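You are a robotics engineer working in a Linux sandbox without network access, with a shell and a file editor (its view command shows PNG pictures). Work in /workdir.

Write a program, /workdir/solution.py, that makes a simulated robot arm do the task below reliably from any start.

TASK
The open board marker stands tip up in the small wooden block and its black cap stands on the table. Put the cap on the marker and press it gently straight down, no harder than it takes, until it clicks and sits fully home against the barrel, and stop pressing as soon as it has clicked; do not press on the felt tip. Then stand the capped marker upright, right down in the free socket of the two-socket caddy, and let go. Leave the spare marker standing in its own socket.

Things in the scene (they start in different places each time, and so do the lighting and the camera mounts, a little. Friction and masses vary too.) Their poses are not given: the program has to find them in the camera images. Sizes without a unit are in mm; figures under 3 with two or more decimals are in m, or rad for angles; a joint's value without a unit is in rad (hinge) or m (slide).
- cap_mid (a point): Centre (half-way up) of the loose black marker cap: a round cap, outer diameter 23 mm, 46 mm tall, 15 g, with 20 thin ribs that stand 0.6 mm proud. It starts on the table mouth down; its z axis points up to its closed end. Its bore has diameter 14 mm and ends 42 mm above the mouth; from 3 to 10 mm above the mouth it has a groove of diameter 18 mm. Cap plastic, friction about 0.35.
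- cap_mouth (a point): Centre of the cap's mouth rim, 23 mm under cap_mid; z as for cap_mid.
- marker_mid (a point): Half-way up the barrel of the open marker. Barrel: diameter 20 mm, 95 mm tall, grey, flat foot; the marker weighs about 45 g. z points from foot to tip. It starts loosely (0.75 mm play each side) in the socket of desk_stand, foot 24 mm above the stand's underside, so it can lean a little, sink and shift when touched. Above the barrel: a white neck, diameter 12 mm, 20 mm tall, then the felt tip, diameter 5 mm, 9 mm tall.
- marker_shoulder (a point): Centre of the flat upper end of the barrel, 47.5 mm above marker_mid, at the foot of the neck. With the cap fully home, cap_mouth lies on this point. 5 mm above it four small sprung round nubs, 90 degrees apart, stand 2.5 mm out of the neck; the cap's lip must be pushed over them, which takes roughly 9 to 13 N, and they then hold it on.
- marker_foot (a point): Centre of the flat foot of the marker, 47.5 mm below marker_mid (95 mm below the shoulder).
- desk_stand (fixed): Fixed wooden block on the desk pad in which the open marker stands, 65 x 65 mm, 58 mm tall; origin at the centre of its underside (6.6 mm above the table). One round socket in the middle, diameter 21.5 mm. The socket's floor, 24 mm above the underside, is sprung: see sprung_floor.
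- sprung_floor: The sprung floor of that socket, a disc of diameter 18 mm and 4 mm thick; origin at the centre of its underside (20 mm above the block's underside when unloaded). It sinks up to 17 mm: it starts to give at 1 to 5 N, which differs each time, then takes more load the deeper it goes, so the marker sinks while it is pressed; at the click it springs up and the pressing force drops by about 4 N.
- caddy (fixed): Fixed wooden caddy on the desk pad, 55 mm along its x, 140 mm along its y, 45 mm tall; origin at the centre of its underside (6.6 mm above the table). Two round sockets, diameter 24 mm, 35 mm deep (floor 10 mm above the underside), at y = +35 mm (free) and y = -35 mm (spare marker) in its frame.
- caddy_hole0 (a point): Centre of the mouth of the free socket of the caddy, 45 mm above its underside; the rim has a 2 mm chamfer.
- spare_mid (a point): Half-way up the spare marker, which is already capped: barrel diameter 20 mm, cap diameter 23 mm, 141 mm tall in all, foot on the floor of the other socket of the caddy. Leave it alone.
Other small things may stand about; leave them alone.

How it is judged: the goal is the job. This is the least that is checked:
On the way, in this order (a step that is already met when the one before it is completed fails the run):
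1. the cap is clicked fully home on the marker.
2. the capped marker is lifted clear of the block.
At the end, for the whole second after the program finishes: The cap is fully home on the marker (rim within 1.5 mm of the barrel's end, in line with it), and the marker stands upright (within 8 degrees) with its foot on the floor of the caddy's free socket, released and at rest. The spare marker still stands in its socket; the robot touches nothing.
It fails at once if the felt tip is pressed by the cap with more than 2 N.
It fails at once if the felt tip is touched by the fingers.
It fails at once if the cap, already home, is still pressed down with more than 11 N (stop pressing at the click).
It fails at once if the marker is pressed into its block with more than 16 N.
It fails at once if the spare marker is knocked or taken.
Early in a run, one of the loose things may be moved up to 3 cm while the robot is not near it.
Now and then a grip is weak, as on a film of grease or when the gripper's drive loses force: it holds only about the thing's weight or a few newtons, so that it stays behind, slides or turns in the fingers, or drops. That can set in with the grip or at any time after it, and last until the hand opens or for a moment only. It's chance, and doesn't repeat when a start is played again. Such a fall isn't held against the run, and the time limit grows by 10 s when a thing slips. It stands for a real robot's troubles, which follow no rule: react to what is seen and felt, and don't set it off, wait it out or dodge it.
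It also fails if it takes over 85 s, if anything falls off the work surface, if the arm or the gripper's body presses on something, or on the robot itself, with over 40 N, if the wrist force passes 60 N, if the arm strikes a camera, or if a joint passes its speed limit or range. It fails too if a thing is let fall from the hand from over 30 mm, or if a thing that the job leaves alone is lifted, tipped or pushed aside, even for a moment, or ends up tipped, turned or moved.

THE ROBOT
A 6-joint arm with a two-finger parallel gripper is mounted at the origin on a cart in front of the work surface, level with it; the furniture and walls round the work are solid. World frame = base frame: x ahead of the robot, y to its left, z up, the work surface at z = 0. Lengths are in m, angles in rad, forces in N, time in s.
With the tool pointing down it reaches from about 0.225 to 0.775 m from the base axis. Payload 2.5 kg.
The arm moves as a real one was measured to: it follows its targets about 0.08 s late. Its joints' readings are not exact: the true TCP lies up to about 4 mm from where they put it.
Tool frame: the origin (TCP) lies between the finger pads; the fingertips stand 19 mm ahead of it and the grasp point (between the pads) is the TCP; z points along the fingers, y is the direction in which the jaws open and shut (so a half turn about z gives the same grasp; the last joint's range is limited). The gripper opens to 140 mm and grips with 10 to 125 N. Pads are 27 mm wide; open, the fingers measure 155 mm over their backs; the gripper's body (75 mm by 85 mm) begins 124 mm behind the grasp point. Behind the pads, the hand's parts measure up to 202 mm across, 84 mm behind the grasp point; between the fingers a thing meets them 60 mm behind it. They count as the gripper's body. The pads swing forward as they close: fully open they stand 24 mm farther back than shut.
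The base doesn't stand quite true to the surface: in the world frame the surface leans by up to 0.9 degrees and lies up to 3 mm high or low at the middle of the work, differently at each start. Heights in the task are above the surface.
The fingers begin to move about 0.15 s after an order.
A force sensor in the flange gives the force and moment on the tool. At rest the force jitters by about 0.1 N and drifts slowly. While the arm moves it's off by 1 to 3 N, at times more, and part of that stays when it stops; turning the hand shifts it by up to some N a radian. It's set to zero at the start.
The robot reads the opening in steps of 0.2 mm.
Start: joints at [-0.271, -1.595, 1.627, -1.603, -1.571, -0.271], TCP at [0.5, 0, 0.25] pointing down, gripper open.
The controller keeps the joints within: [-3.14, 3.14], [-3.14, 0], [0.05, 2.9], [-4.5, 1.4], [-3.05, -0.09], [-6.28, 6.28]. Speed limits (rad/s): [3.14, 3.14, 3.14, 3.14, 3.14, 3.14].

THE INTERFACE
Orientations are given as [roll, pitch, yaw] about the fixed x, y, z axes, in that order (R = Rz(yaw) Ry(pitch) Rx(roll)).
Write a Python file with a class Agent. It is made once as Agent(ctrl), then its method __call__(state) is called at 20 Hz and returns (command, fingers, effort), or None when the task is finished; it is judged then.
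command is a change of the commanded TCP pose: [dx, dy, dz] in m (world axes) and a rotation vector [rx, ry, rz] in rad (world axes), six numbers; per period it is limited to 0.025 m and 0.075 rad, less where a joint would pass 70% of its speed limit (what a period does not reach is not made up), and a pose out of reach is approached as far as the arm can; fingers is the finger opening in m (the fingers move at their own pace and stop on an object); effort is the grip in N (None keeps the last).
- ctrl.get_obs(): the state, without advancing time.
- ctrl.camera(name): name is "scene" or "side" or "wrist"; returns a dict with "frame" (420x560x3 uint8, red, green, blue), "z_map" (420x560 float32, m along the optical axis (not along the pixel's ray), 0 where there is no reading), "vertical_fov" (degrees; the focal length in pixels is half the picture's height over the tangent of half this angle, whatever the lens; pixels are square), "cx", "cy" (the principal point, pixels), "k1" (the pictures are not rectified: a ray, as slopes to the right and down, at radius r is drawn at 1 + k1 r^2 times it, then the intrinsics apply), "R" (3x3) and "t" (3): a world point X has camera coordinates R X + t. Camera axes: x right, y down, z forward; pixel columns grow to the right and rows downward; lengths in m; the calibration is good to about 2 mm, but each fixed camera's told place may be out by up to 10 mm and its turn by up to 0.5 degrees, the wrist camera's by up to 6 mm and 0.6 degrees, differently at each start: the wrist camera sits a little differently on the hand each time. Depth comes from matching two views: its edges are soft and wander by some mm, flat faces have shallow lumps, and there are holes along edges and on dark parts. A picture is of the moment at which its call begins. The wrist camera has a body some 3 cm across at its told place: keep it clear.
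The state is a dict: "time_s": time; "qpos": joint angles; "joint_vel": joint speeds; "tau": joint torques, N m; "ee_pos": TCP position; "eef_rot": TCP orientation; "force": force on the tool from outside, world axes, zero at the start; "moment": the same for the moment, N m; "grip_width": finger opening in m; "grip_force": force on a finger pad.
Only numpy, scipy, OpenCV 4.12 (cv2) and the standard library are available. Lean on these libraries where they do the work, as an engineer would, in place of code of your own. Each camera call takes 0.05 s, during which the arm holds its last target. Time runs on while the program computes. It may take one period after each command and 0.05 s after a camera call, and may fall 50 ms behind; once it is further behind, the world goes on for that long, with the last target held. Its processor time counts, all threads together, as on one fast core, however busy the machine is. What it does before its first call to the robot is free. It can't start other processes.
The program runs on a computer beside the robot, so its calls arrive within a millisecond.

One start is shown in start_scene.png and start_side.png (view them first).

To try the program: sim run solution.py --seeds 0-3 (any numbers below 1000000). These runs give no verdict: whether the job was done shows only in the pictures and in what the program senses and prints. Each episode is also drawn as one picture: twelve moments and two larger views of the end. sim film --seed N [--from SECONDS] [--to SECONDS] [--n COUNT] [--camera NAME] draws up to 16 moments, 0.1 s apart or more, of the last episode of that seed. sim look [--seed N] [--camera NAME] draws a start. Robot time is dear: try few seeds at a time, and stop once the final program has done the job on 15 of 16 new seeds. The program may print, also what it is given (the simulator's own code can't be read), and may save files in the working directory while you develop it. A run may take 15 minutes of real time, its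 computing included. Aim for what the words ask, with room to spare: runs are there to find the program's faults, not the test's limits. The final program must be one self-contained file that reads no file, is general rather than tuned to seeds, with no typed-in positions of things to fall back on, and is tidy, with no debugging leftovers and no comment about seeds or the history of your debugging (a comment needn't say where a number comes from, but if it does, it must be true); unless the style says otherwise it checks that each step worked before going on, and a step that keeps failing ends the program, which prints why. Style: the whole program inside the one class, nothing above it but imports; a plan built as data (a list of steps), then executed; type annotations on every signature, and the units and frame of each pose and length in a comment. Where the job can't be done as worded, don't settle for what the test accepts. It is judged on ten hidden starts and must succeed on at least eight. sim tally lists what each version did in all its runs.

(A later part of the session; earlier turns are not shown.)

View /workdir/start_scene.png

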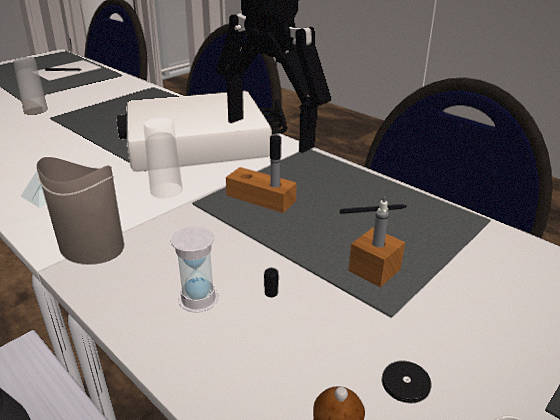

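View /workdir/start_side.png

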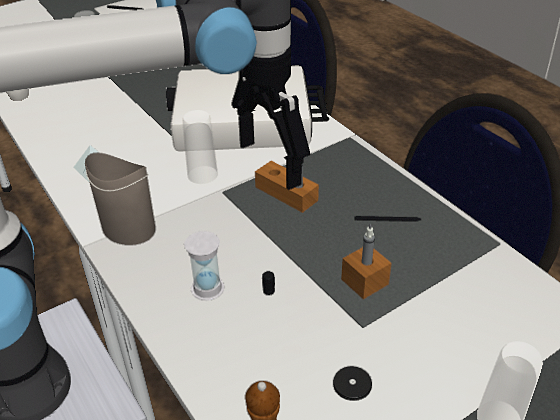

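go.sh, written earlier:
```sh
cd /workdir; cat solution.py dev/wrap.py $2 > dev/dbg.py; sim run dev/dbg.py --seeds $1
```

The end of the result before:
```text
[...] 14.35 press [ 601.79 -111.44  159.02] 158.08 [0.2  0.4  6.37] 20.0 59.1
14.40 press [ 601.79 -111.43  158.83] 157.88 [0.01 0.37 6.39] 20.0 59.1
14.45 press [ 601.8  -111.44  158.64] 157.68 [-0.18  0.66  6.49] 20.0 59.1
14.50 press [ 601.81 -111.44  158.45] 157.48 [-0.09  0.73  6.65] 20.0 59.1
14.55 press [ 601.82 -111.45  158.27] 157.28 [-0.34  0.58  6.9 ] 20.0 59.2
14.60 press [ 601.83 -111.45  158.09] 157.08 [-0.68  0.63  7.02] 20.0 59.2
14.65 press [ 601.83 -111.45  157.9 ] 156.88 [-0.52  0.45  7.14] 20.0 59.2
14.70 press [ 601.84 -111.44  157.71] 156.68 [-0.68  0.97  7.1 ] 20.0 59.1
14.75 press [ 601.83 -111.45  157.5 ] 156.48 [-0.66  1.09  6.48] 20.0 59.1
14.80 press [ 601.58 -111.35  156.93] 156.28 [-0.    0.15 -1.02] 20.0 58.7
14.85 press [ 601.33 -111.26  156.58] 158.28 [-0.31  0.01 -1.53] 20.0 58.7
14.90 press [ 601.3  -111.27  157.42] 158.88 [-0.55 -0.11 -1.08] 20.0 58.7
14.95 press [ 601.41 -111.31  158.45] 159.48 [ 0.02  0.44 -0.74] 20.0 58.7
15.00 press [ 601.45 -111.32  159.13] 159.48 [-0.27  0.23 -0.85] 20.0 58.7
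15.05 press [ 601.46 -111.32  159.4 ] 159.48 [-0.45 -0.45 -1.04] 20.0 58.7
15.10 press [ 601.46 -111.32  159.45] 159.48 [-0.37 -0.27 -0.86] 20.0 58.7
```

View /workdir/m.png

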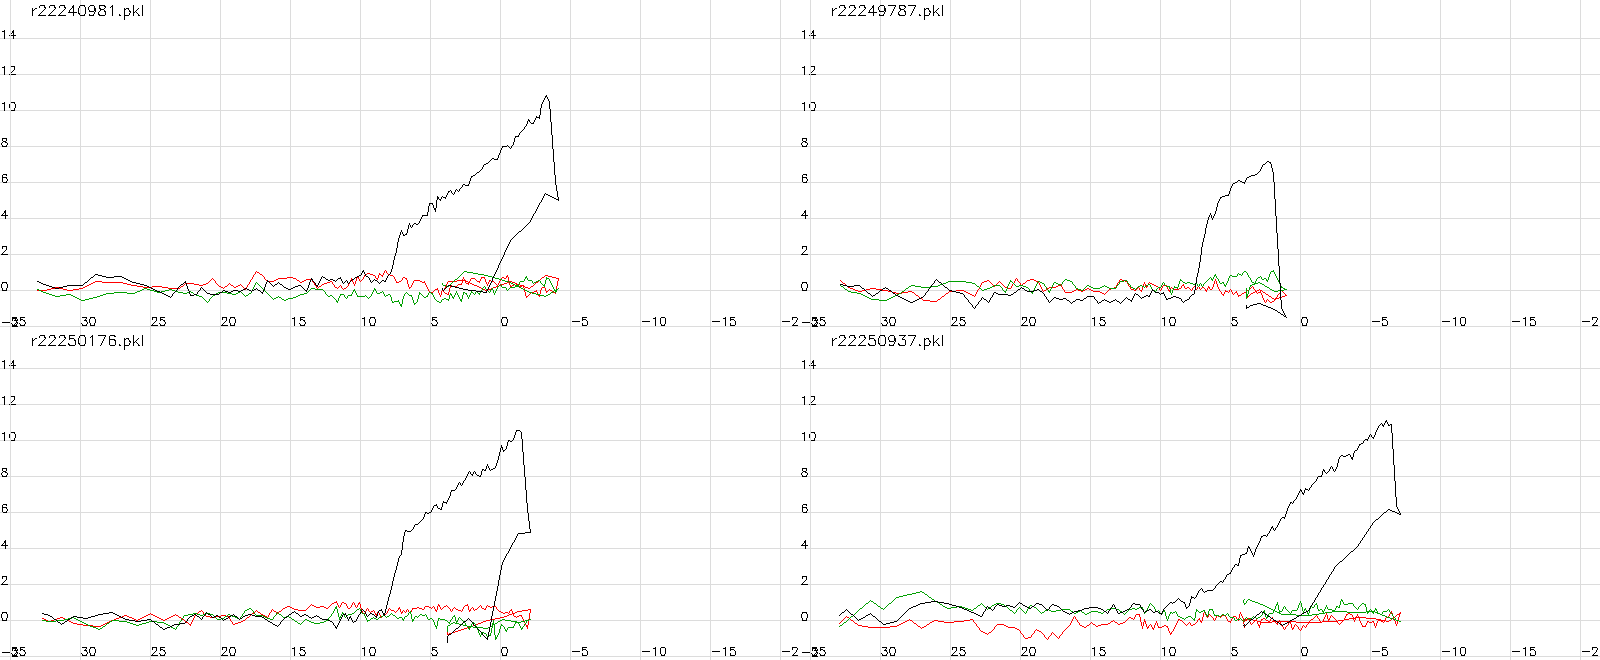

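```bash
cd /workdir; cp solution.py dev/v1.py; cat > solution.py <<'E'
from collections import Counter, deque
from typing import Any, Callable, Generator, NamedTuple, Optional

import cv2
import numpy as np
from scipy import ndimage
from scipy.optimize import least_squares
from scipy.spatial import cKDTree
from scipy.spatial.transform import Rotation


class Agent:
    """Caps the open marker and stands it in the free socket of the caddy.

    Lengths are in m, angles in rad, forces in N, times in s. The frames are:
      world: the robot's base frame, in which the state, the camera and the commands come;
      table: the world frame tipped and shifted so that z = 0 is the measured table top.
             Every point and direction is in this frame unless its comment names another;
      tool:  origin at the TCP, z along the fingers, y along the jaws, x toward the wrist camera.
    A pose is [x, y, z, yaw, pitch] of the TCP in the table frame. At pitch 0 the fingers point
    down; a positive pitch leans the hand over toward the camera's side.

    Both the thing in the hand and its goal are measured with the wrist camera, heights from
    depth and sideways positions from colour edges, so that most calibration errors cancel.
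    """

    Order = tuple[np.ndarray, float, float]  # change of pose (m, rad, world), opening (m), grip (N)
    Act = Generator[Order, None, Any]  # yields one order per control period

    # Sizes of the things, m.
    CAP_HEIGHT = 0.046
    CAP_RADIUS = 0.0115
    CAP_RIM = 0.0105  # radius of the outline of the cap's bevelled ends
    CAPPED_LENGTH = 0.141
    BARREL_RADIUS = 0.010
    NECK_HEIGHT = 0.020
    NECK_RIM = 0.0056  # radius of the outline of the neck's upper end
    TIP_HEIGHT = 0.009
    NUB_HEIGHT = 0.0075  # height of the cap's mouth over the shoulder when it rests on the nubs
    SHOULDER_RISE = 0.061  # height of the shoulder over the top of the block
    PAD_HEIGHT = 0.0066
    SOCKET_DEPTH = 0.035

    # The hand and its motion.
    PERIOD = 0.05  # s
    WIDE = 0.140  # m, opening that keeps the fingers out of the middle of the picture
    AJAR = 0.050  # m, opening for reaching round the cap
    GRIP = 60.0  # N
    GRIP_DEPTH = 0.016  # m, from the closed end of a standing cap down to the TCP
    TRAVEL_HEIGHT = 0.21  # m, TCP height at which a held cap clears both markers
    LOOKOUT_HEIGHT = 0.33  # m, TCP height for searching
    SLIP = 0.0015  # m, a shift in the fingers beyond this is a slip
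    ROOM = 0.025  # m, clearance between the robot and other things that counts as ample
    CELL = 0.005  # m, cell size of the relief map
    UP = np.array([0.0, 0.0, 1.0])

    class Step(NamedTuple):
        name: str
        act: Callable[[], "Agent.Act"]
        stages: tuple[str, ...] = ()  # stages of the job in which it is due; empty means all
        tries: int = 5  # how often it may be begun
        then: Optional[str] = None  # step to go on with, if not the next

    class Setback(Exception):
        """A step did not work. The plan resumes at the named step, or else repeats this one."""

        def __init__(self, reason: str, resume: Optional[str] = None) -> None:
            super().__init__(reason)
            self.resume = resume

    class View(NamedTuple):
        image: np.ndarray  # rows x columns x RGB
        depth: np.ndarray  # m along the optical axis, 0 where unread
        cloud: np.ndarray  # rows x columns x point, m; NaN where unread
        eye: np.ndarray  # camera centre, m
        rot: np.ndarray  # turns table directions into camera directions

    class Blob(NamedTuple):
        centre: np.ndarray  # middle of the top face, m
        along: np.ndarray  # level unit vector along the longer side
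        length: float  # m
        width: float  # m
        points: np.ndarray  # m
        shades: np.ndarray  # grey level of each point

    class Thing(NamedTuple):
        """The cap, with or without the marker in it."""

        top: np.ndarray  # centre of the cap's closed end, m
        axis: np.ndarray  # unit vector from the mouth to the closed end

    def __init__(self, ctrl: Any) -> None:
        self.ctrl = ctrl
        self.state = ctrl.get_obs()
        self.table_origin, self.table_rot = np.zeros(3), np.eye(3)  # table frame in the world, m
        self.sent = self.tcp()  # commanded TCP position (m) and rotation, world
        self.pose = np.r_[self.sent[0], 0.0, 0.0]  # commanded pose
        self.home = self.pose[:3].copy()  # where the TCP starts, m
        self.opening = self.WIDE  # m
        self.force_zero = np.zeros(3)  # N, world

        self.rays: Optional[np.ndarray] = None  # each pixel's ray at unit depth, camera frame
        self.lens, self.warp = np.eye(3), 0.0  # intrinsic matrix (pixels) and radial distortion
        self.eye_shift = np.zeros(3)  # true less told place of the camera, m, tool frame
        self.table_shade = 255.0  # grey level of the bare table
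        self.relief = np.zeros((400, 400))  # heights of obstacles, m; the base is at the middle

        self.block: Optional[np.ndarray] = None  # centre of the block's top, m
        self.shoulder: Optional[np.ndarray] = None  # centre of the unloaded marker's shoulder, m
        self.socket: Optional[np.ndarray] = None  # centre of the free socket's mouth, m
        self.spare: Optional[np.ndarray] = None  # centre of the other socket's mouth, m
        self.clearing: Optional[np.ndarray] = None  # point of the table where the cap stood, m
        self.thing = self.Thing(self.home, self.UP)  # where the cap was last known to be

        self.stage = "loose"  # loose, toppled, on neck, in block, out of block, in caddy
        self.capped = False
        self.holding = False
        self.top = np.zeros(3)  # centre of the held cap's closed end, m, tool frame
        self.lean = 0.0  # angle of the held cap's axis from tool -z toward tool x, rad
        self.misses = 0  # how often the cap's rim has landed on the neck

        self.plan = [
            self.Step("calibrate", self.calibrate, tries=3),
            self.Step("survey", self.survey, tries=3),
            self.Step("locate socket", self.locate_socket, tries=3),
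            self.Step("find cap", self.find_cap, tries=9),
            self.Step("grip", self.grip, ("loose", "toppled", "on neck", "in block", "out of block"), 8),
            self.Step("test lift", self.test_lift, ("loose", "toppled", "out of block"), 7),
            self.Step("set down", self.set_down, ("toppled",), then="find cap"),
            self.Step("slide cap on", self.slide_cap_on, ("loose",), 6),
            self.Step("press", self.press, ("on neck",)),
            self.Step("lift marker", self.lift_marker, ("in block",)),
            self.Step("carry marker", self.carry_marker, ("out of block",)),
            self.Step("stand marker", self.stand_marker, ("out of block",)),
            self.Step("inspect", self.inspect, tries=3),
        ]
        self.program = self.execute()

    def __call__(self, state: dict) -> Optional[Order]:
        self.state = state
        return next(self.program, None)

    def execute(self) -> Act:
        """Works through the plan, going back after a setback until a step has no tries left."""
        names = [step.name for step in self.plan]
        begun, index, reason = Counter(), 0, ""
        while index < len(self.plan):
            step = self.plan[index]
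            if step.stages and self.stage not in step.stages:
                index += 1
                continue
            if begun[step.name] == step.tries:
                print(f"Giving up: '{step.name}' was tried {step.tries} times. Last setback: {reason}.")
                return
            begun[step.name] += 1
            try:
                yield from step.act()
                index = names.index(step.then) if step.then else index + 1
            except self.Setback as setback:
                reason = str(setback)
                print(f"{self.state['time_s']:.1f} s, {step.name}: {reason}.")
                index = names.index(setback.resume or step.name)
        print("Done: the capped marker stands in the caddy.")

    # ------------------------------------------------------------------ steps

    def calibrate(self) -> Act:
        """Corrects the camera's told place on the hand by where it sees the finger pads."""
        yield from self.set_jaws(self.AJAR)
        view = self.look()
        pos, rot = self.tcp()
        x, y, z = ((view.cloud.reshape(-1, 3) - pos) @ rot).T  # m, tool frame
        flank, tip, across = 0.0135, 0.0168, self.AJAR / 2 + 0.004  # a pad's true x, z, y; m, tool frame
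        pads = [(abs(x) < 0.03) & (abs(z + 0.005) < 0.012) & (abs(side * y - across) < 0.014) for side in (-1, 1)]
        if min(pad.sum() for pad in pads) < 60:
            raise self.Setback("the fingers are not seen")
        front = np.percentile(x[pads[0] | pads[1]], 85)
        middle = (np.percentile(y[pads[0]], 80) + np.percentile(y[pads[1]], 20)) / 2
        reach = np.arange(tip - 0.009, tip + 0.009, 0.00025)
        lines = np.array([[[front, middle + side * across, ahead] for ahead in reach] for side in (-1, 1)])
        shades = self.sample(view, view.image.mean(2), lines @ rot.T + pos)
        end = reach[ndimage.gaussian_filter1d(shades, 4, order=1, mode="nearest").sum(0).argmax()]
        self.eye_shift = np.clip([flank - front, -middle, tip - end], -0.008, 0.008)

    def survey(self) -> Act:
        """Finds the table top, the block, and the two sockets of the caddy."""
        self.opening = self.WIDE
        levelled = False
        for pose in self.lookouts(self.home + [0.05, 0.0, 0.0]):
            yield from self.move(pose)
            if not levelled:
                self.level(self.look())
                levelled = True
                yield from self.wait(6)
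            view = self.look()
            self.map_obstacles(view)
            block = self.wooden(view, 0.058, 0.065, 0.065)
            caddy = self.wooden(view, 0.045, 0.140, 0.055)
            if block is not None:
                self.block = block.centre
                self.shoulder = block.centre + self.SHOULDER_RISE * self.UP
            if caddy is not None:
                ends = [caddy.centre + side * 0.035 * caddy.along for side in (-1, 1)]
                tall = view.cloud[view.cloud[..., 2] > caddy.centre[2] + 0.03]
                filled = [np.sum(self.apart(tall, end) < 0.02) for end in ends]
                self.socket, self.spare = ends if filled[0] < filled[1] else ends[::-1]
            if self.block is not None and self.socket is not None:
                return
        raise self.Setback("the block or the caddy is not seen")

    def locate_socket(self) -> Act:
        """Measures the free socket from straight above, at about the height used to fill it."""
        self.opening = self.AJAR
        yield from self.travel(np.r_[self.socket[:2] - [0.055, 0.0], self.TRAVEL_HEIGHT, 0.0, 0.0])
        view = self.look()
        self.map_obstacles(view)
        for _ in range(2):
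            off, height = self.apart(view.cloud, self.socket), view.cloud[..., 2]
            rim = height[(off > 0.018) & (off < 0.024) & (abs(height - self.socket[2]) < 0.008)]
            deep = view.cloud[(off < 0.018) & (height < self.socket[2] - 0.008)]
            if min(len(rim), len(deep)) < 100:
                raise self.Setback("the free socket is not seen", "survey")
            scale = (np.median(rim) - view.eye[2]) / (deep[:, 2:] - view.eye[2])
            shift = (view.eye + scale * (deep - view.eye)).mean(0) - self.socket
            self.socket, self.spare = self.socket + shift, self.spare + shift

    def find_cap(self) -> Act:
        """Looks for the cap wherever it may have got to, and tells from it how far the job is."""
        if self.holding:
            yield from self.set_down()
        yield from self.set_jaws(self.AJAR)
        yield from self.rise(self.TRAVEL_HEIGHT)
        self.opening = self.WIDE
        for pose in self.lookouts(self.thing.top):
            yield from self.move(pose)
            if self.recognise(self.look(), np.inf):
                break
        else:
            raise self.Setback("the cap is not seen")
        self.opening = self.AJAR
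        yield from self.travel(np.r_[self.thing.top[:2] - [0.04, 0.0], self.TRAVEL_HEIGHT, 0.0, 0.0])
        view = self.look()
        if not self.recognise(view, 0.06):
            raise self.Setback("the cap is not where it was seen")
        top = self.thing.top
        if self.thing.axis[2] < 0.9:
            self.stage = "out of block" if self.capped else "toppled"
        elif self.apart(top, self.block) < 0.012:
            self.capped = self.cap_gap(view) < self.NUB_HEIGHT / 2
            self.stage = "in block" if self.capped else "on neck"
        elif self.capped:
            self.stage = "in caddy" if self.stands_in_caddy(view) else "out of block"
        else:
            self.stage = "loose"
        if self.clearing is None:
            self.clearing = top - self.CAP_HEIGHT * self.UP
        self.map_obstacles(view)

    def grip(self) -> Act:
        """Comes down round the cap, checks it once more from close by, and closes the jaws."""
        pose = self.choose_grasp()
        hover = self.raised(pose, 0.055)
        yield from self.travel(hover)
        view, before = self.look(), self.thing
        if self.lean == 0.0:
            if not self.recognise(view, 0.05) or np.linalg.norm(self.thing.top - before.top) > 0.008:
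                raise self.Setback("the cap has moved", "find cap")
            pose = self.place(0.0, self.thing.top, pose[3])
        if self.lean < 1.0 and not self.capped and not self.is_closed_end(view):
            self.thing = self.Thing(self.thing.top - self.CAP_HEIGHT * self.thing.axis, -self.thing.axis)
            raise self.Setback("the cap's mouth faces the hand", "find cap")
        yield from self.move(self.raised(pose, 0.038))
        yield from self.creep(self.raised(pose, 0.004), 0.03, 5.0)
        yield from self.creep(pose, 0.01, 4.0)
        if self.pose[2] > pose[2] + 0.004:
            raise self.Setback("the fingers landed on something", "find cap")
        yield from self.set_jaws(0.032)
        yield from self.set_jaws(0.0)
        if not 0.014 < self.state["grip_width"] < 0.028:
            raise self.Setback("the fingers missed the cap", "find cap")
        self.holding = True
        self.measure_held(self.look())

    def test_lift(self) -> Act:
        """Lifts a little, and puts the thing back if it does not follow the fingers."""
        rest = self.pose
        yield from self.move(self.raised(rest, 0.010), 0.03)
        yield from self.wait(3)
        if self.measure_held(self.look()) > self.SLIP:
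            yield from self.creep(rest, 0.007, 2.0)
            self.holding = False
            raise self.Setback("it slid in the fingers", "find cap")

    def set_down(self) -> Act:
        """Puts the thing in the clearing: upright if the grasp allows, or else lying handily."""
        upright = self.lean < 1.0
        poses, rooms, tree = [], [], self.obstacle_tree()
        for yaw in np.radians([0, 30, -30, 60, -60, 90, -90, 120, -120, 150, -150, 180]):
            if upright:
                poses.append(self.place(self.length(), self.clearing, yaw))
                rooms.append(self.room(tree, poses[-1]))
            else:
                middle = self.clearing + self.CAP_RADIUS * self.UP
                poses.append(self.place(self.length() / 2, middle, yaw, np.pi / 2))
                lying = self.held(poses[-1])
                rooms.append(min(self.room(tree, poses[-1]), self.room(tree, self.grasp(lying, yaw, np.pi / 4)[0]),
                                 tree.query(self.spine(lying) + 0.01 * self.UP)[0].min() - self.CAP_RADIUS))
        pose = poses[np.argmax(rooms)]
        yield from self.travel(self.raised(pose, 0.015), self.length())
        yield from self.creep(self.raised(pose, -0.004), 0.007, 2.0)
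        self.thing = self.held(self.pose)
        yield from self.release()

    def slide_cap_on(self) -> Act:
        """Measures the neck from beside it, then lowers the cap over it to just above the nubs."""
        clear = self.NECK_HEIGHT + self.TIP_HEIGHT + 0.007  # m, mouth over shoulder
        yield from self.travel(self.place(self.CAP_HEIGHT, self.shoulder + [-0.024, 0.0, clear], 0.0))
        view = self.look()
        self.measure_held(view)
        neck = self.measure_neck(view)
        self.shoulder = neck - self.NECK_HEIGHT * self.UP
        if self.misses:
            neck = neck + 0.0013 * np.array([[0, -1, 0], [1, 0, 0], [-1, 0, 0], [0, 1, 0]])[self.misses % 4]
        level = self.place(self.CAP_HEIGHT, neck, 0.0)  # mouth level with the neck's upper end
        yield from self.rise(level[2] + self.TIP_HEIGHT + 0.005)
        yield from self.move(self.raised(level, self.TIP_HEIGHT + 0.005))
        yield from self.tare()
        yield from self.creep(self.raised(level, 0.002), 0.02, 1.8)
        yield from self.creep(self.raised(level, -0.009), 0.008, 2.2)
        if self.pose[2] > level[2] - 0.008 or self.force()[2] > 3.5:
            self.misses += 1
            yield from self.move(self.raised(level, self.TIP_HEIGHT + 0.007), 0.04)
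            raise self.Setback("the cap's rim landed on the neck")
        self.stage = "on neck"

    def press(self) -> Act:
        """Presses slowly until the force drops at the click, and lets up at once."""
        start = self.place(self.CAP_HEIGHT, self.shoulder + (self.NUB_HEIGHT + 0.003) * self.UP, self.pose[3])
        yield from self.move(np.r_[self.pose[:2], start[2:]], 0.02)
        yield from self.tare()
        sinks, pushes, trouble = [], [], ""  # m below first touch on the nubs; N
        while not trouble:
            force = self.force()
            sink = start[2] - 0.003 - self.tcp()[0][2]
            sinks.append(sink)
            pushes.append(force[2])
            if max(pushes) > 4.5 and force[2] < max(pushes) - 2.2:
                break
            if force[2] > 14.0 or sink > 0.021:
                trouble = "the cap did not click"
            elif sink > 0.006 and force[2] < np.interp(sink - 0.005, sinks, pushes) + 0.8:
                trouble = "the cap met no growing resistance"
            else:
                # Slower near the force limit and where the sprung floor may reach its stop.
                speed = 0.001 if sink > 0.0155 else 0.0025 if force[2] > 10.0 else 0.004  # m/s
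                give = 3e-5 * (force[:2] - np.clip(force[:2], -1.5, 1.5))  # m, yielding to side force
                yield from self.tick(self.pose + np.r_[give, -speed * self.PERIOD, 0.0, 0.0])
        seated = start[2] - 0.003 - self.NUB_HEIGHT  # m, TCP height with the mouth on the unloaded shoulder
        while not trouble and self.pose[2] > seated - 0.001 and self.force()[2] < 1.5:
            yield from self.tick(self.raised(self.pose, -0.0002))
        yield from self.tick(self.raised(self.pose, 0.002))
        yield from self.move(np.r_[self.pose[:2], seated + 0.002, self.pose[3:]], 0.03)
        if self.measure_held(self.look()) > self.SLIP:
            trouble = "the cap slid in the fingers"
        if trouble:
            self.holding = False
            self.thing = self.held(self.pose)
            raise self.Setback(trouble, "find cap")
        self.stage, self.capped = "in block", True

    def lift_marker(self) -> Act:
        """Draws the marker out by its cap and checks that the block is left empty."""
        yield from self.test_lift()
        yield from self.rise(self.place(self.CAPPED_LENGTH, self.block + 0.016 * self.UP, 0.0)[2], 0.06)
        back = -0.032 * np.array([np.cos(self.pose[3]), np.sin(self.pose[3]), 0.0, 0.0, 0.0])
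        yield from self.move(self.pose + back)
        view = self.look()
        left = (self.apart(view.cloud, self.block) < 0.010) & (view.cloud[..., 2] > self.block[2] + 0.04)
        if left.sum() > 100:
            self.stage, self.capped = "loose", False
            raise self.Setback("the cap came off the marker", "slide cap on")
        self.relief[self.apart(self.cells(), self.block) < 0.025] = self.block[2]
        self.stage = "out of block"
        self.measure_held(view)

    def carry_marker(self) -> Act:
        """Brings the foot over the free socket: low and round the spare if it can, else over it."""
        tree = self.obstacle_tree()
        poses = [self.place(self.CAPPED_LENGTH, self.socket, yaw) for yaw in np.radians([0, 30, -30, 60, -60, 90, -90])]
        rooms = [self.room(tree, self.raised(pose, -self.SOCKET_DEPTH)) for pose in poses]
        goal = self.raised(poses[np.argmax(rooms)], 0.012)
        foot = self.spine(self.held(self.pose))[-1]
        if self.lean < 0.2 and foot[2] > self.socket[2] + 0.012:
            cells = self.cells()[self.relief > foot[2] - 0.008]
            aside = np.cross(self.socket - self.spare, self.UP)
            for via in [(foot + self.socket) / 2] + sorted([self.socket + aside, self.socket - aside],
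                                                           key=foot.dot, reverse=True):
                path = np.vstack([np.linspace(foot, via, 40), np.linspace(via, self.socket, 40)])
                if cKDTree(path[:, :2]).query(cells)[0].min(initial=1.0) > 0.035:
                    yield from self.move(np.r_[via[:2], self.pose[2:]], settle=False)
                    yield from self.move(np.r_[goal[:2], self.pose[2], goal[3:]])
                    self.measure_held(self.look())
                    return
        yield from self.travel(self.raised(goal, 0.015), self.CAPPED_LENGTH)
        self.measure_held(self.look())

    def stand_marker(self) -> Act:
        """Lines the foot up with the socket, lowers it until it feels the floor, and lets go."""
        yaw, above = self.pose[3], self.socket + 0.006 * self.UP
        for _ in range(3):
            yield from self.move(self.place(self.CAPPED_LENGTH, above, yaw), 0.05)
            view = self.look()
            self.measure_held(view)
            error = above - self.measure_foot(view)
            if self.apart(error, np.zeros(3)) < 0.003:
                break
            self.lean += error @ [np.cos(yaw), np.sin(yaw), 0.0] / self.CAPPED_LENGTH
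        else:
            raise self.Setback("the foot will not line up with the socket")
        yield from self.move(self.pose + np.r_[error[:2], 0.0, 0.0, 0.0])
        bottom = self.raised(self.pose, -0.006 - self.SOCKET_DEPTH)
        if not (yield from self.creep(self.raised(bottom, 0.0025), 0.007, 2.0)):
            yield from self.creep(self.raised(bottom, -0.003), 0.002, 1.5)
        yield from self.wait(3)
        self.measure_held(self.look())
        self.thing = self.held(self.pose)
        if self.spine(self.thing)[-1, 2] > self.socket[2] - self.SOCKET_DEPTH + 0.003:
            yield from self.rise(self.place(self.CAPPED_LENGTH, above, yaw)[2], 0.04)
            raise self.Setback("the foot stopped short of the socket's floor")
        yield from self.release()
        self.stage = "in caddy"

    def inspect(self) -> Act:
        """Backs away and checks that both markers stand in their sockets."""
        yield from self.travel(np.r_[self.socket[:2] - [0.04, 0.0], self.TRAVEL_HEIGHT, 0.0, 0.0])
        view = self.look()
        if not (self.recognise(view, 0.03) and self.stands_in_caddy(view)):
            raise self.Setback("the marker does not stand right down in the socket", "find cap")
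        if np.sum((self.apart(view.cloud, self.spare) < 0.025) & (view.cloud[..., 2] > self.spare[2] + 0.1)) < 100:
            raise self.Setback("the spare marker is not seen standing")

    # ----------------------------------------------------------------- motion

    @staticmethod
    def attitude(pose: np.ndarray) -> np.ndarray:
        """Rotation that turns tool directions into table directions at a pose."""
        return Rotation.from_euler("xyz", [np.pi, pose[4], pose[3]]).as_matrix()

    @staticmethod
    def raised(pose: np.ndarray, height: float) -> np.ndarray:
        """The pose lifted by a height, m."""
        return pose + [0.0, 0.0, height, 0.0, 0.0]

    def tcp(self) -> tuple[np.ndarray, np.ndarray]:
        """Measured TCP position (m) and tool rotation."""
        rot = Rotation.from_euler("xyz", self.state["eef_rot"]).as_matrix()
        return (self.state["ee_pos"] - self.table_origin) @ self.table_rot, self.table_rot.T @ rot

    def force(self) -> np.ndarray:
        """Force on the tool since the last tare, N."""
        return (self.state["force"] - self.force_zero) @ self.table_rot

    def tare(self) -> Act:
        readings = []
        for _ in range(4):
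            yield from self.tick(self.pose)
            readings.append(self.state["force"])
        self.force_zero = np.mean(readings, 0)

    def tick(self, pose: np.ndarray) -> Act:
        """Commands a pose for one period, and notices if the jaws have lost what they held."""
        pos, rot = self.table_origin + self.table_rot @ pose[:3], self.table_rot @ self.attitude(pose)  # world
        change = np.r_[pos - self.sent[0], Rotation.from_matrix(rot @ self.sent[1].T).as_rotvec()]
        self.pose, self.sent = pose, (pos, rot)
        yield change, self.opening, self.GRIP
        if self.holding and self.state["grip_width"] < 0.012:
            self.holding = False
            self.thing = self.held(self.pose)
            raise self.Setback("it fell from the fingers", "find cap")

    def wait(self, periods: int) -> Act:
        for _ in range(periods):
            yield from self.tick(self.pose)

    def move(self, goal: np.ndarray, speed: float = 0.2, settle: bool = True) -> Act:
        """Moves straight and smoothly to a pose through free space at a mean speed, m/s."""
        start = self.pose
        way, angle = np.linalg.norm((goal - start)[:3]), np.linalg.norm((goal - start)[3:] * [1.0, 1.5])
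        duration = max(way / speed, 2 * np.sqrt(way), angle / 0.8, np.sqrt(angle))  # s
        recent = deque([self.force()], maxlen=6)
        for time in np.linspace(0.0, 1.0, int(duration / self.PERIOD) + 2)[1:]:
            yield from self.tick(start + time * time * (3 - 2 * time) * (goal - start))
            recent.append(self.force())
            if np.linalg.norm(recent[-1] - recent[0]) > 18.0:
                yield from self.tick(start + max(time - 3 * self.PERIOD / duration, 0.0) * (self.pose - start) / time)
                raise self.Setback("the hand bumped into something", "find cap")
        if settle:
            yield from self.wait(4)
            if np.linalg.norm(self.tcp()[0] - goal[:3]) > 0.005:
                rot = Rotation.from_euler("xyz", self.state["eef_rot"]).as_matrix()
                self.sent, self.pose = (self.state["ee_pos"], rot), np.r_[self.tcp()[0], goal[3:]]
                raise self.Setback("the arm did not get where it was sent")

    def rise(self, height: float, speed: float = 0.2) -> Act:
        """Goes straight up until the TCP is at least at a height, m."""
        if self.pose[2] < height:
            yield from self.move(np.r_[self.pose[:2], height, self.pose[3:]], speed, settle=False)

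    def travel(self, goal: np.ndarray, load: float = CAP_HEIGHT) -> Act:
        """Goes up, across and down to a pose, with room for a load of the given length, m."""
        height = max(self.TRAVEL_HEIGHT + load - self.CAP_HEIGHT, goal[2])
        lying = self.holding and self.held(self.pose).axis[2] < 0.5
        yield from self.rise(self.TRAVEL_HEIGHT if lying else height)
        yield from self.move(np.r_[goal[:2], height, goal[3:]], settle=False)
        yield from self.move(goal)

    def creep(self, goal: np.ndarray, speed: float, limit: float) -> Act:
        """Lowers the hand to a pose at a speed (m/s); stops and returns True if the force jumps by a limit (N)."""
        start = self.pose
        count = int(np.linalg.norm((goal - start)[:3]) / speed / self.PERIOD) + 1
        recent = deque([self.force()[2]], maxlen=24)
        for share in np.linspace(0.0, 1.0, count + 1)[1:]:
            yield from self.tick(start + share * (goal - start))
            recent.append(self.force()[2])
            if recent[-1] - np.median(recent) > limit:
                yield from self.tick(self.raised(self.pose, 2 * speed * self.PERIOD))
                return True
        return False

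    def set_jaws(self, opening: float) -> Act:
        """Sends the fingers to an opening (m) and waits until they are there or have stopped."""
        self.opening = opening
        widths = [self.state["grip_width"]]
        while abs(widths[-1] - opening) > 0.0005 and len(widths) < 40:
            yield from self.tick(self.pose)
            widths.append(self.state["grip_width"])
            if len(widths) > 6 and np.ptp(widths[-3:]) < 0.0003:
                return

    def release(self) -> Act:
        self.holding = False
        yield from self.set_jaws(self.AJAR)
        if self.state["grip_width"] < self.AJAR - 0.01:
            raise self.Setback("the fingers did not open", "find cap")

    # ---------------------------------------------------- grasps and clearance

    def length(self) -> float:
        """Length of the thing being handled, m."""
        return self.CAPPED_LENGTH if self.capped else self.CAP_HEIGHT

    def spine(self, thing: Thing) -> np.ndarray:
        """Points along the thing's axis from its top to its other end, m."""
        return np.linspace(thing.top, thing.top - self.length() * thing.axis, 15)

    def held(self, pose: np.ndarray) -> Thing:
        """Where the held thing is with the hand at a pose."""
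        rot = self.attitude(pose)
        return self.Thing(pose[:3] + rot @ self.top, rot @ [np.sin(self.lean), 0.0, -np.cos(self.lean)])

    def place(self, depth: float, goal: np.ndarray, yaw: float, tilt: float = 0.0) -> np.ndarray:
        """Pose that has the held axis at a tilt (rad) from upright, with its point a depth (m) from the top at goal (m)."""
        pose = np.array([0.0, 0.0, 0.0, yaw, tilt - self.lean])
        top, axis = self.held(pose)
        pose[:3] = goal - top + depth * axis
        return pose

    def grasp(self, thing: Thing, yaw: float, lean: float) -> tuple[np.ndarray, np.ndarray]:
        """Pose that takes the thing at a yaw and lean (rad), and its top in the tool frame then, m."""
        top = np.array([0.0, 0.0, -self.GRIP_DEPTH])
        if lean:
            # The lowest point of the pads passes the axis of a lying thing but stays off the table.
            square = np.isclose(lean, np.pi / 2)
            lowest = np.array([0.0 if square else 0.0135, 0.0, 0.019])
            centre = lowest - 0.009 * np.array([np.cos(lean), 0.0, np.sin(lean)])
            top = centre + (self.length() / 2 if square else 0.017) * np.array([np.sin(lean), 0.0, -np.cos(lean)])
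        pose = np.array([0.0, 0.0, 0.0, yaw, np.arccos(thing.axis[2]) - lean])
        pose[:3] = thing.top - self.attitude(pose) @ top
        return pose, top

    def choose_grasp(self) -> np.ndarray:
        """Pose for gripping. A lying thing is taken aslant, to be stood up, or from above, to be moved first."""
        tree = self.obstacle_tree()
        if self.thing.axis[2] > 0.9:
            self.lean = 0.0
            grasps = [self.grasp(self.thing, yaw, 0.0) for yaw in np.radians([0, 20, -20, 40, -40, 60, -60, 85, -85])]
            pose, self.top = grasps[np.argmax([self.room(tree, pose) for pose, _ in grasps])]
        else:
            self.lean, yaw = np.pi / 4, np.arctan2(self.thing.axis[1], self.thing.axis[0])
            pose, self.top = self.grasp(self.thing, yaw, self.lean)
            if self.room(tree, pose) < 0.010 or self.room(tree, np.r_[pose[:2], self.TRAVEL_HEIGHT, pose[3:]]) < 0:
                self.lean, self.stage = np.pi / 2, "toppled"
                pose, self.top = self.grasp(self.thing, yaw, self.lean)
        if self.room(tree, pose) < 0.003:
            raise self.Setback("there is no room for the fingers round the cap", "find cap")
        return pose

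    def room(self, tree: cKDTree, pose: np.ndarray) -> float:
        """Clearance of the hand and wrist at a pose, m, up to ROOM; negative if out of reach."""
        half = self.AJAR / 2
        boxes = [((-0.014, 0.014), (-half - 0.008, half + 0.008), (-0.040, 0.019)),  # pads; m, tool frame
                 ((-0.020, 0.020), (-half - 0.036, half + 0.036), (-0.124, -0.040)),  # linkage
                 ((-0.043, 0.043), (-0.060, 0.060), (-0.270, -0.124)),  # body
                 ((0.050, 0.090), (-0.025, 0.025), (-0.225, -0.185))]  # camera
        grids = [np.meshgrid(*[np.linspace(low, high, int((high - low) / 0.02) + 2) for low, high in box])
                 for box in boxes]
        rot = self.attitude(pose)
        hand = np.vstack([np.stack(grid, -1).reshape(-1, 3) for grid in grids]) @ rot.T + pose[:3]
        # Centres of the three wrist joints from the hand inward, and a point up the forearm, m.
        last = pose[:3] - 0.324 * rot[:, 2]
        bearing = np.arctan2(last[1], last[0]) - np.arcsin(min(0.133 / np.hypot(last[0], last[1]), 1.0))
        outward = np.array([np.cos(bearing), np.sin(bearing), 0.0])
        sideways = np.cross(self.UP, outward)
        link = np.cross(rot[:, 2], sideways)
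        middle = last - 0.100 * link / np.linalg.norm(link)
        first = middle - 0.133 * sideways
        if not 0.25 < np.linalg.norm(first - 0.1625 * self.UP) < 0.79:
            return -1.0
        wrist = tree.query([last, middle, first, first + 0.08 * (self.UP - outward)])[0] - 0.065
        return min(self.ROOM, wrist.min(), tree.query(hand, distance_upper_bound=self.ROOM)[0].min())

    def cells(self) -> np.ndarray:
        """x and y of every cell of the relief map, m."""
        return (np.moveaxis(np.indices(self.relief.shape), 0, -1) - len(self.relief) // 2) * self.CELL

    def map_obstacles(self, view: View) -> None:
        """Adds what stands on the table to the relief map, leaving out the cap and whatever lay where it is."""
        points = view.cloud[self.scenery(view) & (view.cloud[..., 2] > 0.012)]
        points = points[(abs(points[:, :2]).max(1) < 0.95) & (points[:, 2] < 0.26)]
        index = np.round(points[:, :2] / self.CELL).astype(int) + len(self.relief) // 2
        np.maximum.at(self.relief, tuple(index.T), points[:, 2])
        if self.clearing is not None:
            for point in self.spine(self.thing):
                self.relief[(self.apart(self.cells(), point) < 0.019) & (self.relief < point[2] + 0.02)] = 0.0

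    def obstacle_tree(self) -> cKDTree:
        """Search tree of points (m) that fill the relief map's columns."""
        taken = self.relief > 0
        cells, heights = self.cells()[taken], self.relief[taken]
        return cKDTree(np.vstack([np.c_[cells, heights - drop][heights > drop] for drop in np.arange(0, 0.26, 0.012)]),
                       balanced_tree=False)

    def lookouts(self, centre: np.ndarray) -> list[np.ndarray]:
        """Poses from which to search the table round a point (m), nearest first."""
        poses = []
        for offset in [(0.0, 0.0), (0.08, 0.12), (0.08, -0.12), (-0.12, -0.15), (-0.12, 0.15)]:
            spot = centre[:2] + offset
            spot *= np.clip(np.linalg.norm(spot), 0.38, 0.68) / np.linalg.norm(spot)
            poses.append(np.r_[spot, self.LOOKOUT_HEIGHT, 0.0, 0.0])
        return poses

    # ----------------------------------------------------------------- vision

    @staticmethod
    def apart(points: np.ndarray, centre: np.ndarray) -> np.ndarray:
        """Level distance of points from a centre, m."""
        return np.hypot(points[..., 0] - centre[0], points[..., 1] - centre[1])

    @staticmethod
    def woodness(image: np.ndarray) -> np.ndarray:
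        """About 0 for anything grey and over 0.2 for wood, in light or shade."""
        return (image[..., 0] - image[..., 2]) / (image[..., 0] + image[..., 2] + 20)

    @staticmethod
    def robust_fit(design: np.ndarray, values: np.ndarray, scale: float) -> tuple[np.ndarray, float]:
        """Linear fit that ignores values well over scale off; also gives the share that agrees with it."""

        def misfit(solution: np.ndarray) -> np.ndarray:
            return design @ solution - values / scale

        fit = least_squares(misfit, np.zeros(design.shape[1]), loss="cauchy")
        return fit.x * scale, float(np.mean(abs(fit.fun) < 1.7))

    def look(self) -> View:
        """Takes a picture with the wrist camera."""
        shot = self.ctrl.camera("wrist")
        depth = shot["z_map"]
        if self.rays is None:
            rows, columns = depth.shape
            focal = rows / 2 / np.tan(np.radians(shot["vertical_fov"]) / 2)
            self.lens, self.warp = np.array([[focal, 0, shot["cx"]], [0, focal, shot["cy"]], [0, 0, 1]]), shot["k1"]
            pixels = np.stack(np.meshgrid(np.arange(columns), np.arange(rows)), -1).astype(np.float32)
            slopes = cv2.undistortPoints(pixels.reshape(-1, 1, 2), self.lens, np.array([self.warp, 0.0, 0.0, 0.0]))
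            self.rays = np.dstack([slopes.reshape(rows, columns, 2), np.ones_like(depth)])
        rot = shot["R"] @ self.table_rot
        eye = (-shot["R"].T @ shot["t"] - self.table_origin) @ self.table_rot + self.tcp()[1] @ self.eye_shift
        cloud = cv2.transform(self.rays * np.where(depth > 0, depth, np.nan)[..., None], np.c_[rot.T, eye])
        return self.View(shot["frame"].astype(np.float32), depth, cloud, eye, rot)

    def sample(self, view: View, layer: np.ndarray, points: np.ndarray) -> np.ndarray:
        """Values of a one-channel picture where points (m) appear in it."""
        local = (points.reshape(-1, 3) - view.eye) @ view.rot.T  # m, camera frame
        slopes = local[:, :2] / local[:, 2:]
        slopes *= 1 + self.warp * np.sum(slopes**2, 1, keepdims=True)
        pixels = slopes * self.lens[0, 0] + self.lens[:2, 2]
        return ndimage.map_coordinates(layer, pixels.T[::-1], order=1, mode="nearest").reshape(points.shape[:-1])

    def level(self, view: View) -> None:
        """Lays the table frame on the bright table top."""
        points, shades = view.cloud[::5, ::5], view.image[::5, ::5].mean(2)
        low = abs(points[..., 2]) < 0.025
        if low.sum() < 500:
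            raise self.Setback("the table is not seen")
        self.table_shade = np.percentile(shades[low], 85)
        points = points[low & (shades > 0.7 * self.table_shade)]
        (slope_x, slope_y, height), _ = self.robust_fit(np.c_[points[:, :2], np.ones(len(points))], points[:, 2], 0.002)
        tilt = Rotation.align_vectors([[-slope_x, -slope_y, 1.0]], [self.UP])[0].as_matrix()
        self.table_origin = self.table_origin + self.table_rot @ (height * self.UP)
        self.table_rot = self.table_rot @ tilt
        self.pose = np.r_[(self.pose[:3] - height * self.UP) @ tilt, self.pose[3:]]

    def scenery(self, view: View) -> np.ndarray:
        """Mask of the pixels that show neither the hand nor the smear along a depth edge."""
        pos, rot = self.tcp()
        x, y, z = cv2.split(cv2.transform(view.cloud, np.c_[rot.T, -pos @ rot]))  # m, tool frame
        hand = (abs(x) < 0.035) & (abs(y) < self.state["grip_width"] / 2 + 0.045) & (z < 0.021)
        spread = cv2.dilate(view.depth, None) - cv2.erode(np.where(view.depth > 0, view.depth, 9.0), None)
        return (view.depth > 0) & (spread < 0.010) & (cv2.dilate(hand.astype(np.uint8), np.ones((9, 9))) == 0)

    def blobs(self, view: View, mask: np.ndarray, thickness: float) -> list[Blob]:
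        """Groups the masked points as seen from above, and measures each group's top layer of a thickness, m."""
        points, shades = view.cloud[mask], view.image[mask].mean(1)
        if not len(points):
            return []
        cells = tuple(((points[:, :2] - points[:, :2].min(0)) / 0.003).astype(int).T)
        grid = np.zeros(np.max(cells, 1) + 1, bool)
        grid[cells] = True
        labels = ndimage.label(grid, np.ones((3, 3)))[0][cells]
        found = []
        for label in np.flatnonzero(np.bincount(labels) >= 40):
            group = points[labels == label]
            top = group[group[:, 2] > np.percentile(group[:, 2], 90) - thickness]
            centre, sizes, angle = cv2.minAreaRect(top[:, :2] * 1000)  # mm, degrees
            angle = np.radians(angle + 90 * (sizes[1] > sizes[0]))
            found.append(self.Blob(np.r_[np.array(centre) / 1000, np.median(top[:, 2])],
                                   np.array([np.cos(angle), np.sin(angle), 0.0]),
                                   max(sizes) / 1000, min(sizes) / 1000, group, shades[labels == label]))
        return found

    def wooden(self, view: View, height: float, length: float, width: float) -> Optional[Blob]:
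        """The top of a wooden box of these sizes (m) on the desk pad, if it is in view."""
        mask = (self.woodness(view.image) > 0.15) & (abs(view.cloud[..., 2] - height - self.PAD_HEIGHT) < 0.008)
        for blob in self.blobs(view, mask, 0.004):
            if abs(blob.length - length) < 0.010 and abs(blob.width - width) < 0.009:
                return blob
        return None

    def recognise(self, view: View, reach: float) -> bool:
        """Looks for the cap within a reach (m) of where it was last known, and notes it if it is seen."""
        height = view.cloud[..., 2]
        mask = self.scenery(view) & (height > 0.017) & (height < 0.22) & (self.woodness(view.image) < 0.15)
        mask &= self.apart(view.cloud, self.thing.top) < min(reach + self.length(), 0.4)
        mask &= (self.apart(view.cloud, self.spare) > 0.028) | (height < self.spare[2] - 0.01)
        if self.stage in ("loose", "toppled") or not self.capped:
            bare = height < self.shoulder[2] + self.NECK_HEIGHT + self.TIP_HEIGHT + 0.006
            mask &= ~(bare & (self.apart(view.cloud, self.block) < 0.016))
        things = [self.as_standing(view, blob) for blob in self.blobs(view, mask, 0.004)]
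        things += [self.as_lying(blob) for blob in self.blobs(view, mask, np.inf)]
        things = [thing for thing in things if thing is not None]
        misses = [self.apart(self.spine(thing), self.thing.top).min() for thing in things]
        if not things or min(misses) > reach:
            return False
        self.thing = things[np.argmin(misses)]
        return True

    def as_standing(self, view: View, blob: Blob) -> Optional[Thing]:
        """The blob as an upright cap, if it is a dark disc of the right size and height."""
        if blob.width < 0.016 or blob.length > 0.029 or np.median(blob.shades) > 0.65 * self.table_shade:
            return None
        if min(self.apart(blob.centre, self.block), self.apart(blob.centre, self.socket)) > 0.02:
            off = self.apart(view.cloud, blob.centre)
            ground = view.cloud[(off > 0.015) & (off < 0.025), 2]
            if np.sum(abs(blob.centre[2] - ground - self.length()) < 0.006) < 30:
                return None
        return self.Thing(blob.centre, self.UP)

    def as_lying(self, blob: Blob) -> Optional[Thing]:
        """The blob as a fallen cap or capped marker, if it has the shape of one."""
        if not 0.011 < blob.width < 0.029 or blob.length < 0.036:
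            return None
        along = (blob.points - blob.centre) @ blob.along  # m
        ends = [side * along > blob.length / 2 - 0.03 for side in (-1, 1)]
        shades = [np.median(blob.shades[end]) for end in ends]
        crests = [np.percentile(blob.points[end, 2], 85) for end in ends]  # m
        if self.capped:
            cap = int(shades[1] < shades[0])
            slope = (crests[cap] - self.CAP_RADIUS - crests[1 - cap] + self.BARREL_RADIUS) / (blob.length - 0.03)
        else:
            cap, slope = int(blob.along @ (self.thing.axis - 0.01 * blob.centre) > 0), 0.0
        axis = (2 * cap - 1) * blob.along + slope * self.UP
        stretch = np.linalg.norm(axis)
        if abs(blob.length * stretch - self.length()) > 0.009 or shades[cap] > 0.65 * self.table_shade:
            return None
        top = np.r_[blob.centre[:2], 0.0] + self.length() / 2 * axis / stretch
        top[2] = crests[cap] - self.CAP_RADIUS * stretch + 0.012 * slope
        return self.Thing(top, axis / stretch)

    def is_closed_end(self, view: View) -> bool:
        """Whether the end taken for the cap's top is shut rather than bored."""
        offsets = view.cloud[self.apart(view.cloud, self.thing.top) < 0.02] - self.thing.top
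        radii = np.linalg.norm(np.cross(offsets, self.thing.axis), axis=1)[abs(offsets @ self.thing.axis) < 0.004]
        return np.sum(radii < 0.005) > 0.09 * np.sum(radii < 0.012)

    def top_of(self, view: View, wood: np.ndarray) -> float:
        """Height (m) of the wooden face round a socket whose mouth is roughly at a point, m."""
        off, height = self.apart(view.cloud, wood), view.cloud[..., 2]
        face = height[(off > 0.016) & (off < 0.026) & (abs(height - wood[2]) < 0.007)]
        if len(face) < 50:
            raise self.Setback("the wood round the socket is not seen")
        return float(np.median(face))

    def cap_gap(self, view: View) -> float:
        """Gap between the shoulder and the mouth of the cap that sits on the marker in the block, m."""
        self.shoulder[2] = self.top_of(view, self.block) + self.SHOULDER_RISE
        return self.thing.top[2] - self.CAP_HEIGHT - self.shoulder[2]

    def stands_in_caddy(self, view: View) -> bool:
        """Whether the cap is where it must be with the marker fully capped and on the socket's floor."""
        height = self.thing.top[2] - self.top_of(view, self.socket) + self.SOCKET_DEPTH
        return self.apart(self.thing.top, self.socket) < 0.018 and abs(height - self.CAPPED_LENGTH) < 0.0025

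    def fit_rim(self, view: View, layer: np.ndarray, centre: np.ndarray, axis: np.ndarray, radius: float,
                arc: tuple[float, float], reach: float = 0.003) -> tuple[np.ndarray, float]:
        """Slides a circle (centre, radius; m) across its axis by up to reach (m) onto an edge where layer rises outward.

        The arc is given in degrees from the side nearest the camera. Returns the new centre and
        the share of the arc that lies on the edge.
        """
        side = np.cross(axis, view.eye - centre)
        side /= np.linalg.norm(side)
        basis = np.array([np.cross(side, axis), side])
        angles = np.radians(np.linspace(*arc, 50))
        spokes = np.c_[np.cos(angles), np.sin(angles)]
        for span in (reach, 0.003, 0.0015):
            steps = np.arange(-span, span, 0.0001)
            values = self.sample(view, layer, centre + (spokes @ basis)[:, None] * (radius + steps)[:, None])
            edges = steps[ndimage.gaussian_filter1d(values, 4, order=1, mode="nearest").argmax(1)]
            shift, share = self.robust_fit(spokes, edges, span / 5)
            centre = centre + shift @ basis
        return centre, share

    def measure_neck(self, view: View) -> np.ndarray:
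        """Centre of the upper end of the open marker's white neck, m."""
        self.block[2] = self.top_of(view, self.block)
        height = self.block[2] + self.SHOULDER_RISE + self.NECK_HEIGHT
        crown = view.cloud[(self.apart(view.cloud, self.shoulder) < 0.012) & (abs(view.cloud[..., 2] - height - 0.002) < 0.006)]
        if len(crown) < 30:
            raise self.Setback("the marker's neck is not seen")
        guess = np.r_[crown[:, :2].mean(0), height]
        neck, share = self.fit_rim(view, -view.image.mean(2), guess, self.UP, self.NECK_RIM, (0, 353))
        if share < 0.5 or self.apart(neck, guess) > 0.003:
            raise self.Setback("the neck's outline is not clear")
        return neck

    def measure_foot(self, view: View) -> np.ndarray:
        """Centre of the held marker's foot, m, as seen against the wood of the caddy."""
        thing = self.held(self.pose)
        foot, share = self.fit_rim(view, self.woodness(view.image), self.spine(thing)[-1], thing.axis,
                                   self.BARREL_RADIUS, (-60, 60), 0.012)
        if share < 0.6:
            raise self.Setback("the marker's foot is not seen")
        return foot

    def measure_held(self, view: View) -> float:
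        """Measures anew where the cap sits in the fingers, and returns how far it has shifted, m."""
        if self.lean > 1.0:
            return 0.0  # Held square, it shows the camera neither end; the jaws' width still tells of a loss.
        pos, rot = self.tcp()
        top, axis = self.held(np.r_[pos, self.pose[3:]])
        offsets = view.cloud[self.apart(view.cloud, top) < 0.04] - top
        along = offsets @ axis
        face = along[(np.linalg.norm(np.cross(offsets, axis), axis=1) < 0.007) & (abs(along) < 0.035)]
        if len(face) < 60:
            raise self.Setback("the cap is not seen in the fingers", "find cap")
        top = top + np.median(face) * axis
        shades = view.image.mean(2)
        upper, share = self.fit_rim(view, shades, top, axis, self.CAP_RIM, (130, 230))
        if share > 0.85:
            top = upper
        if not self.capped and self.stage == "loose":
            mouth, mouth_share = self.fit_rim(view, shades, top - self.CAP_HEIGHT * axis, axis, self.CAP_RIM, (-50, 50))
            if min(share, mouth_share) > 0.85:
                x, _, z = (top - mouth) @ rot
                if abs(np.arctan2(x, -z) - self.lean) > 0.03:
                    self.lean = np.arctan2(x, -z)
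                else:
                    top = (top + mouth + self.CAP_HEIGHT * axis) / 2
        before, self.top = self.top, (top - pos) @ rot
        return float(np.linalg.norm(self.top - before))
E
cat > dev/wrap.py <<'E'

import pickle, time, os, copy
np.set_printoptions(precision=2, suppress=True, linewidth=170)
_Base = Agent
_KEYS=('pose','table_rot','table_origin','eye_shift','top','lean','block','shoulder','socket','spare','clearing','stage','capped','table_shade')
class _Ctrl:
    def __init__(s, c, a): s.c, s.a = c, a
    def get_obs(s): return s.c.get_obs()
    def camera(s, n):
        r = s.c.camera(n); a = s.a
        a._shots.append(dict(step=a._step, shot=r, state=a.state, thing=tuple(a.thing), **{k: copy.copy(getattr(a, k, None)) for k in _KEYS}))
        return r
class Agent(_Base):
    VERBOSE=True
    def __init__(s, ctrl):
        s._shots, s._log, s._step, s._t0 = [], [], '', 0
        s._f=f'/workdir/dev/data/r{int(time.time()*100)%10**8}.pkl'; print(s._f)
        super().__init__(_Ctrl(ctrl, s))
        def wrap(st):
            def act():
                s._step = st.name; s._t0=s.state['time_s']; print(f"[{s.state['time_s']:.2f}] {st.name} ({s.stage})")
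                return (yield from st.act())
            return st._replace(act=act)
        s.plan[:] = [wrap(st) for st in s.plan]
    def note(s, tag, *a):
        if s.VERBOSE: print('     ', tag, *[np.round(np.array(x) * 1000, 2) if not isinstance(x,str) else x for x in a])
    def fit_rim(s,*a,**k):
        r=super().fit_rim(*a,**k); s._q.append(round(r[1],2)); s._d=r[0]-a[2]; return r
    _q=[]
    def measure_held(s,v):
        s._q=[]; r=super().measure_held(v); s.note('held',s.top,'lean %.1f'%np.degrees(s.lean),'shift',r,str(s._q),'w %.1f f %.0f'%(s.state['grip_width']*1e3,s.state['grip_force'])); return r
    def measure_neck(s,v):
        s._q=[]; r=super().measure_neck(v); s.note('neck',r,'vs depth',s._d,str(s._q)); return r
    def measure_foot(s,v):
        s._q=[]
        try: return super().measure_foot(v)
        finally: s.note('foot vs predicted',s._d,str(s._q))
    def recognise(s,v,r):
        ok=super().recognise(v,r); s.note('seen',str(ok),s.thing.top,s.thing.axis/1000); return ok
    def choose_grasp(s):
        p=super().choose_grasp(); s.note('grasp',p[:3],np.degrees(p[3:])/1000,'room',s.room(s.obstacle_tree(),p)); return p
    def stands_in_caddy(s,v):
        s.note('stand h',s.thing.top[2]-s.top_of(v,s.socket)+.035,'off',s.apart(s.thing.top,s.socket)); return super().stands_in_caddy(v)
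    def cap_gap(s,v):
        g=super().cap_gap(v); s.note('gap',g); return g
    def fault(s,r): return r
    def __call__(s, state):
        s._log.append((s._step, state, s.pose.copy(), s.force_zero))
        try: r = super().__call__(state)
        except Exception:
            import traceback; print(traceback.format_exc()); r = None
        if r is not None: r=s.fault(r)
        if r is None or state['time_s']>84:
            s.note('eye',s.eye_shift,'block',s.block,'socket',s.socket)
            keep={k:getattr(s,k) for k in _KEYS+('relief',)}
            if not os.path.exists(s._f) or r is None: pickle.dump((s._shots, s._log, keep), open(s._f, 'wb'))
        return r
E
bash dev/go.sh 5
```

```text
seed 5: ran (37.58 s, 0.07 s of it while the program computed)
  peaks (forces smoothed over 0.04 s; joint_speed as a share of its limit): {'wrist_N': 8.54, 'joint_speed': 0.33}
  printed:
    /workdir/dev/data/r22294570.pkl
    [0.00] calibrate (loose)
    [0.55] survey (loose)
    [1.80] locate socket (loose)
    [3.45] find cap (loose)
          seen True [456.61  60.57  45.35] [0. 0. 1.]
          seen True [455.89  60.47  44.97] [0. 0. 1.]
    [6.20] grip (loose)
          grasp [455.89  60.47  28.97] [-20.   0.] room 6.04
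          seen True [457.27  61.45  45.36] [0. 0. 1.]
          held [ -1.11  -0.05 -16.05] lean 0.0 shift 1.11 [1.0, 1.0] w 20.0 f 58
    [10.60] test lift (loose)
          held [ -1.12  -0.05 -15.98] lean 0.0 shift 0.07 [1.0, 1.0] w 20.0 f 58
    [11.35] slide cap on (loose)
          held [ -1.19  -0.07 -15.95] lean 0.0 shift 0.08 [1.0, 1.0] w 20.0 f 58
          neck [ 599.66 -115.6   145.08] vs depth [-1.41 -0.22  0.  ] [0.62]
    [16.75] press (on neck)
          held [ -1.19  -0.05 -15.99] lean 0.0 shift 0.04 [1.0] w 20.0 f 59
    [21.45] lift marker (in block)
          held [ -1.2   -0.05 -15.97] lean 0.0 shift 0.02 [1.0] w 20.0 f 59
          held [ -1.19  -0.04 -15.98] lean 0.0 shift 0.02 [1.0] w 20.0 f 59
    [23.50] carry marker (out of block)
          held [ -1.52  -0.08 -15.91] lean 0.0 shift 0.34 [1.0] w 20.0 f 59
    [26.30] stand marker (out of block)
          held [ -1.54  -0.07 -15.88] lean 0.0 shift 0.03 [1.0] w 20.0 f 59
          foot vs predicted [-0.34 -0.08  0.  ] [1.0]
          held [ -1.48  -0.08 -15.92] lean 0.0 shift 0.07 [1.0] w 20.0 f 59
    [34.60] inspect (in caddy)
          seen True [659.94 227.87 159.51] [0. 0. 1.]
          stand h 140.78 off 1.44
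    Done: the capped marker stands in the caddy.
          eye [-2.53 -2.45 -1.25] block [ 599.23 -116.45   64.08] socket [658.79 227.    53.63]
seed 5 drawn, picture: /workdir/pics/film_8_5.png
1 run
```

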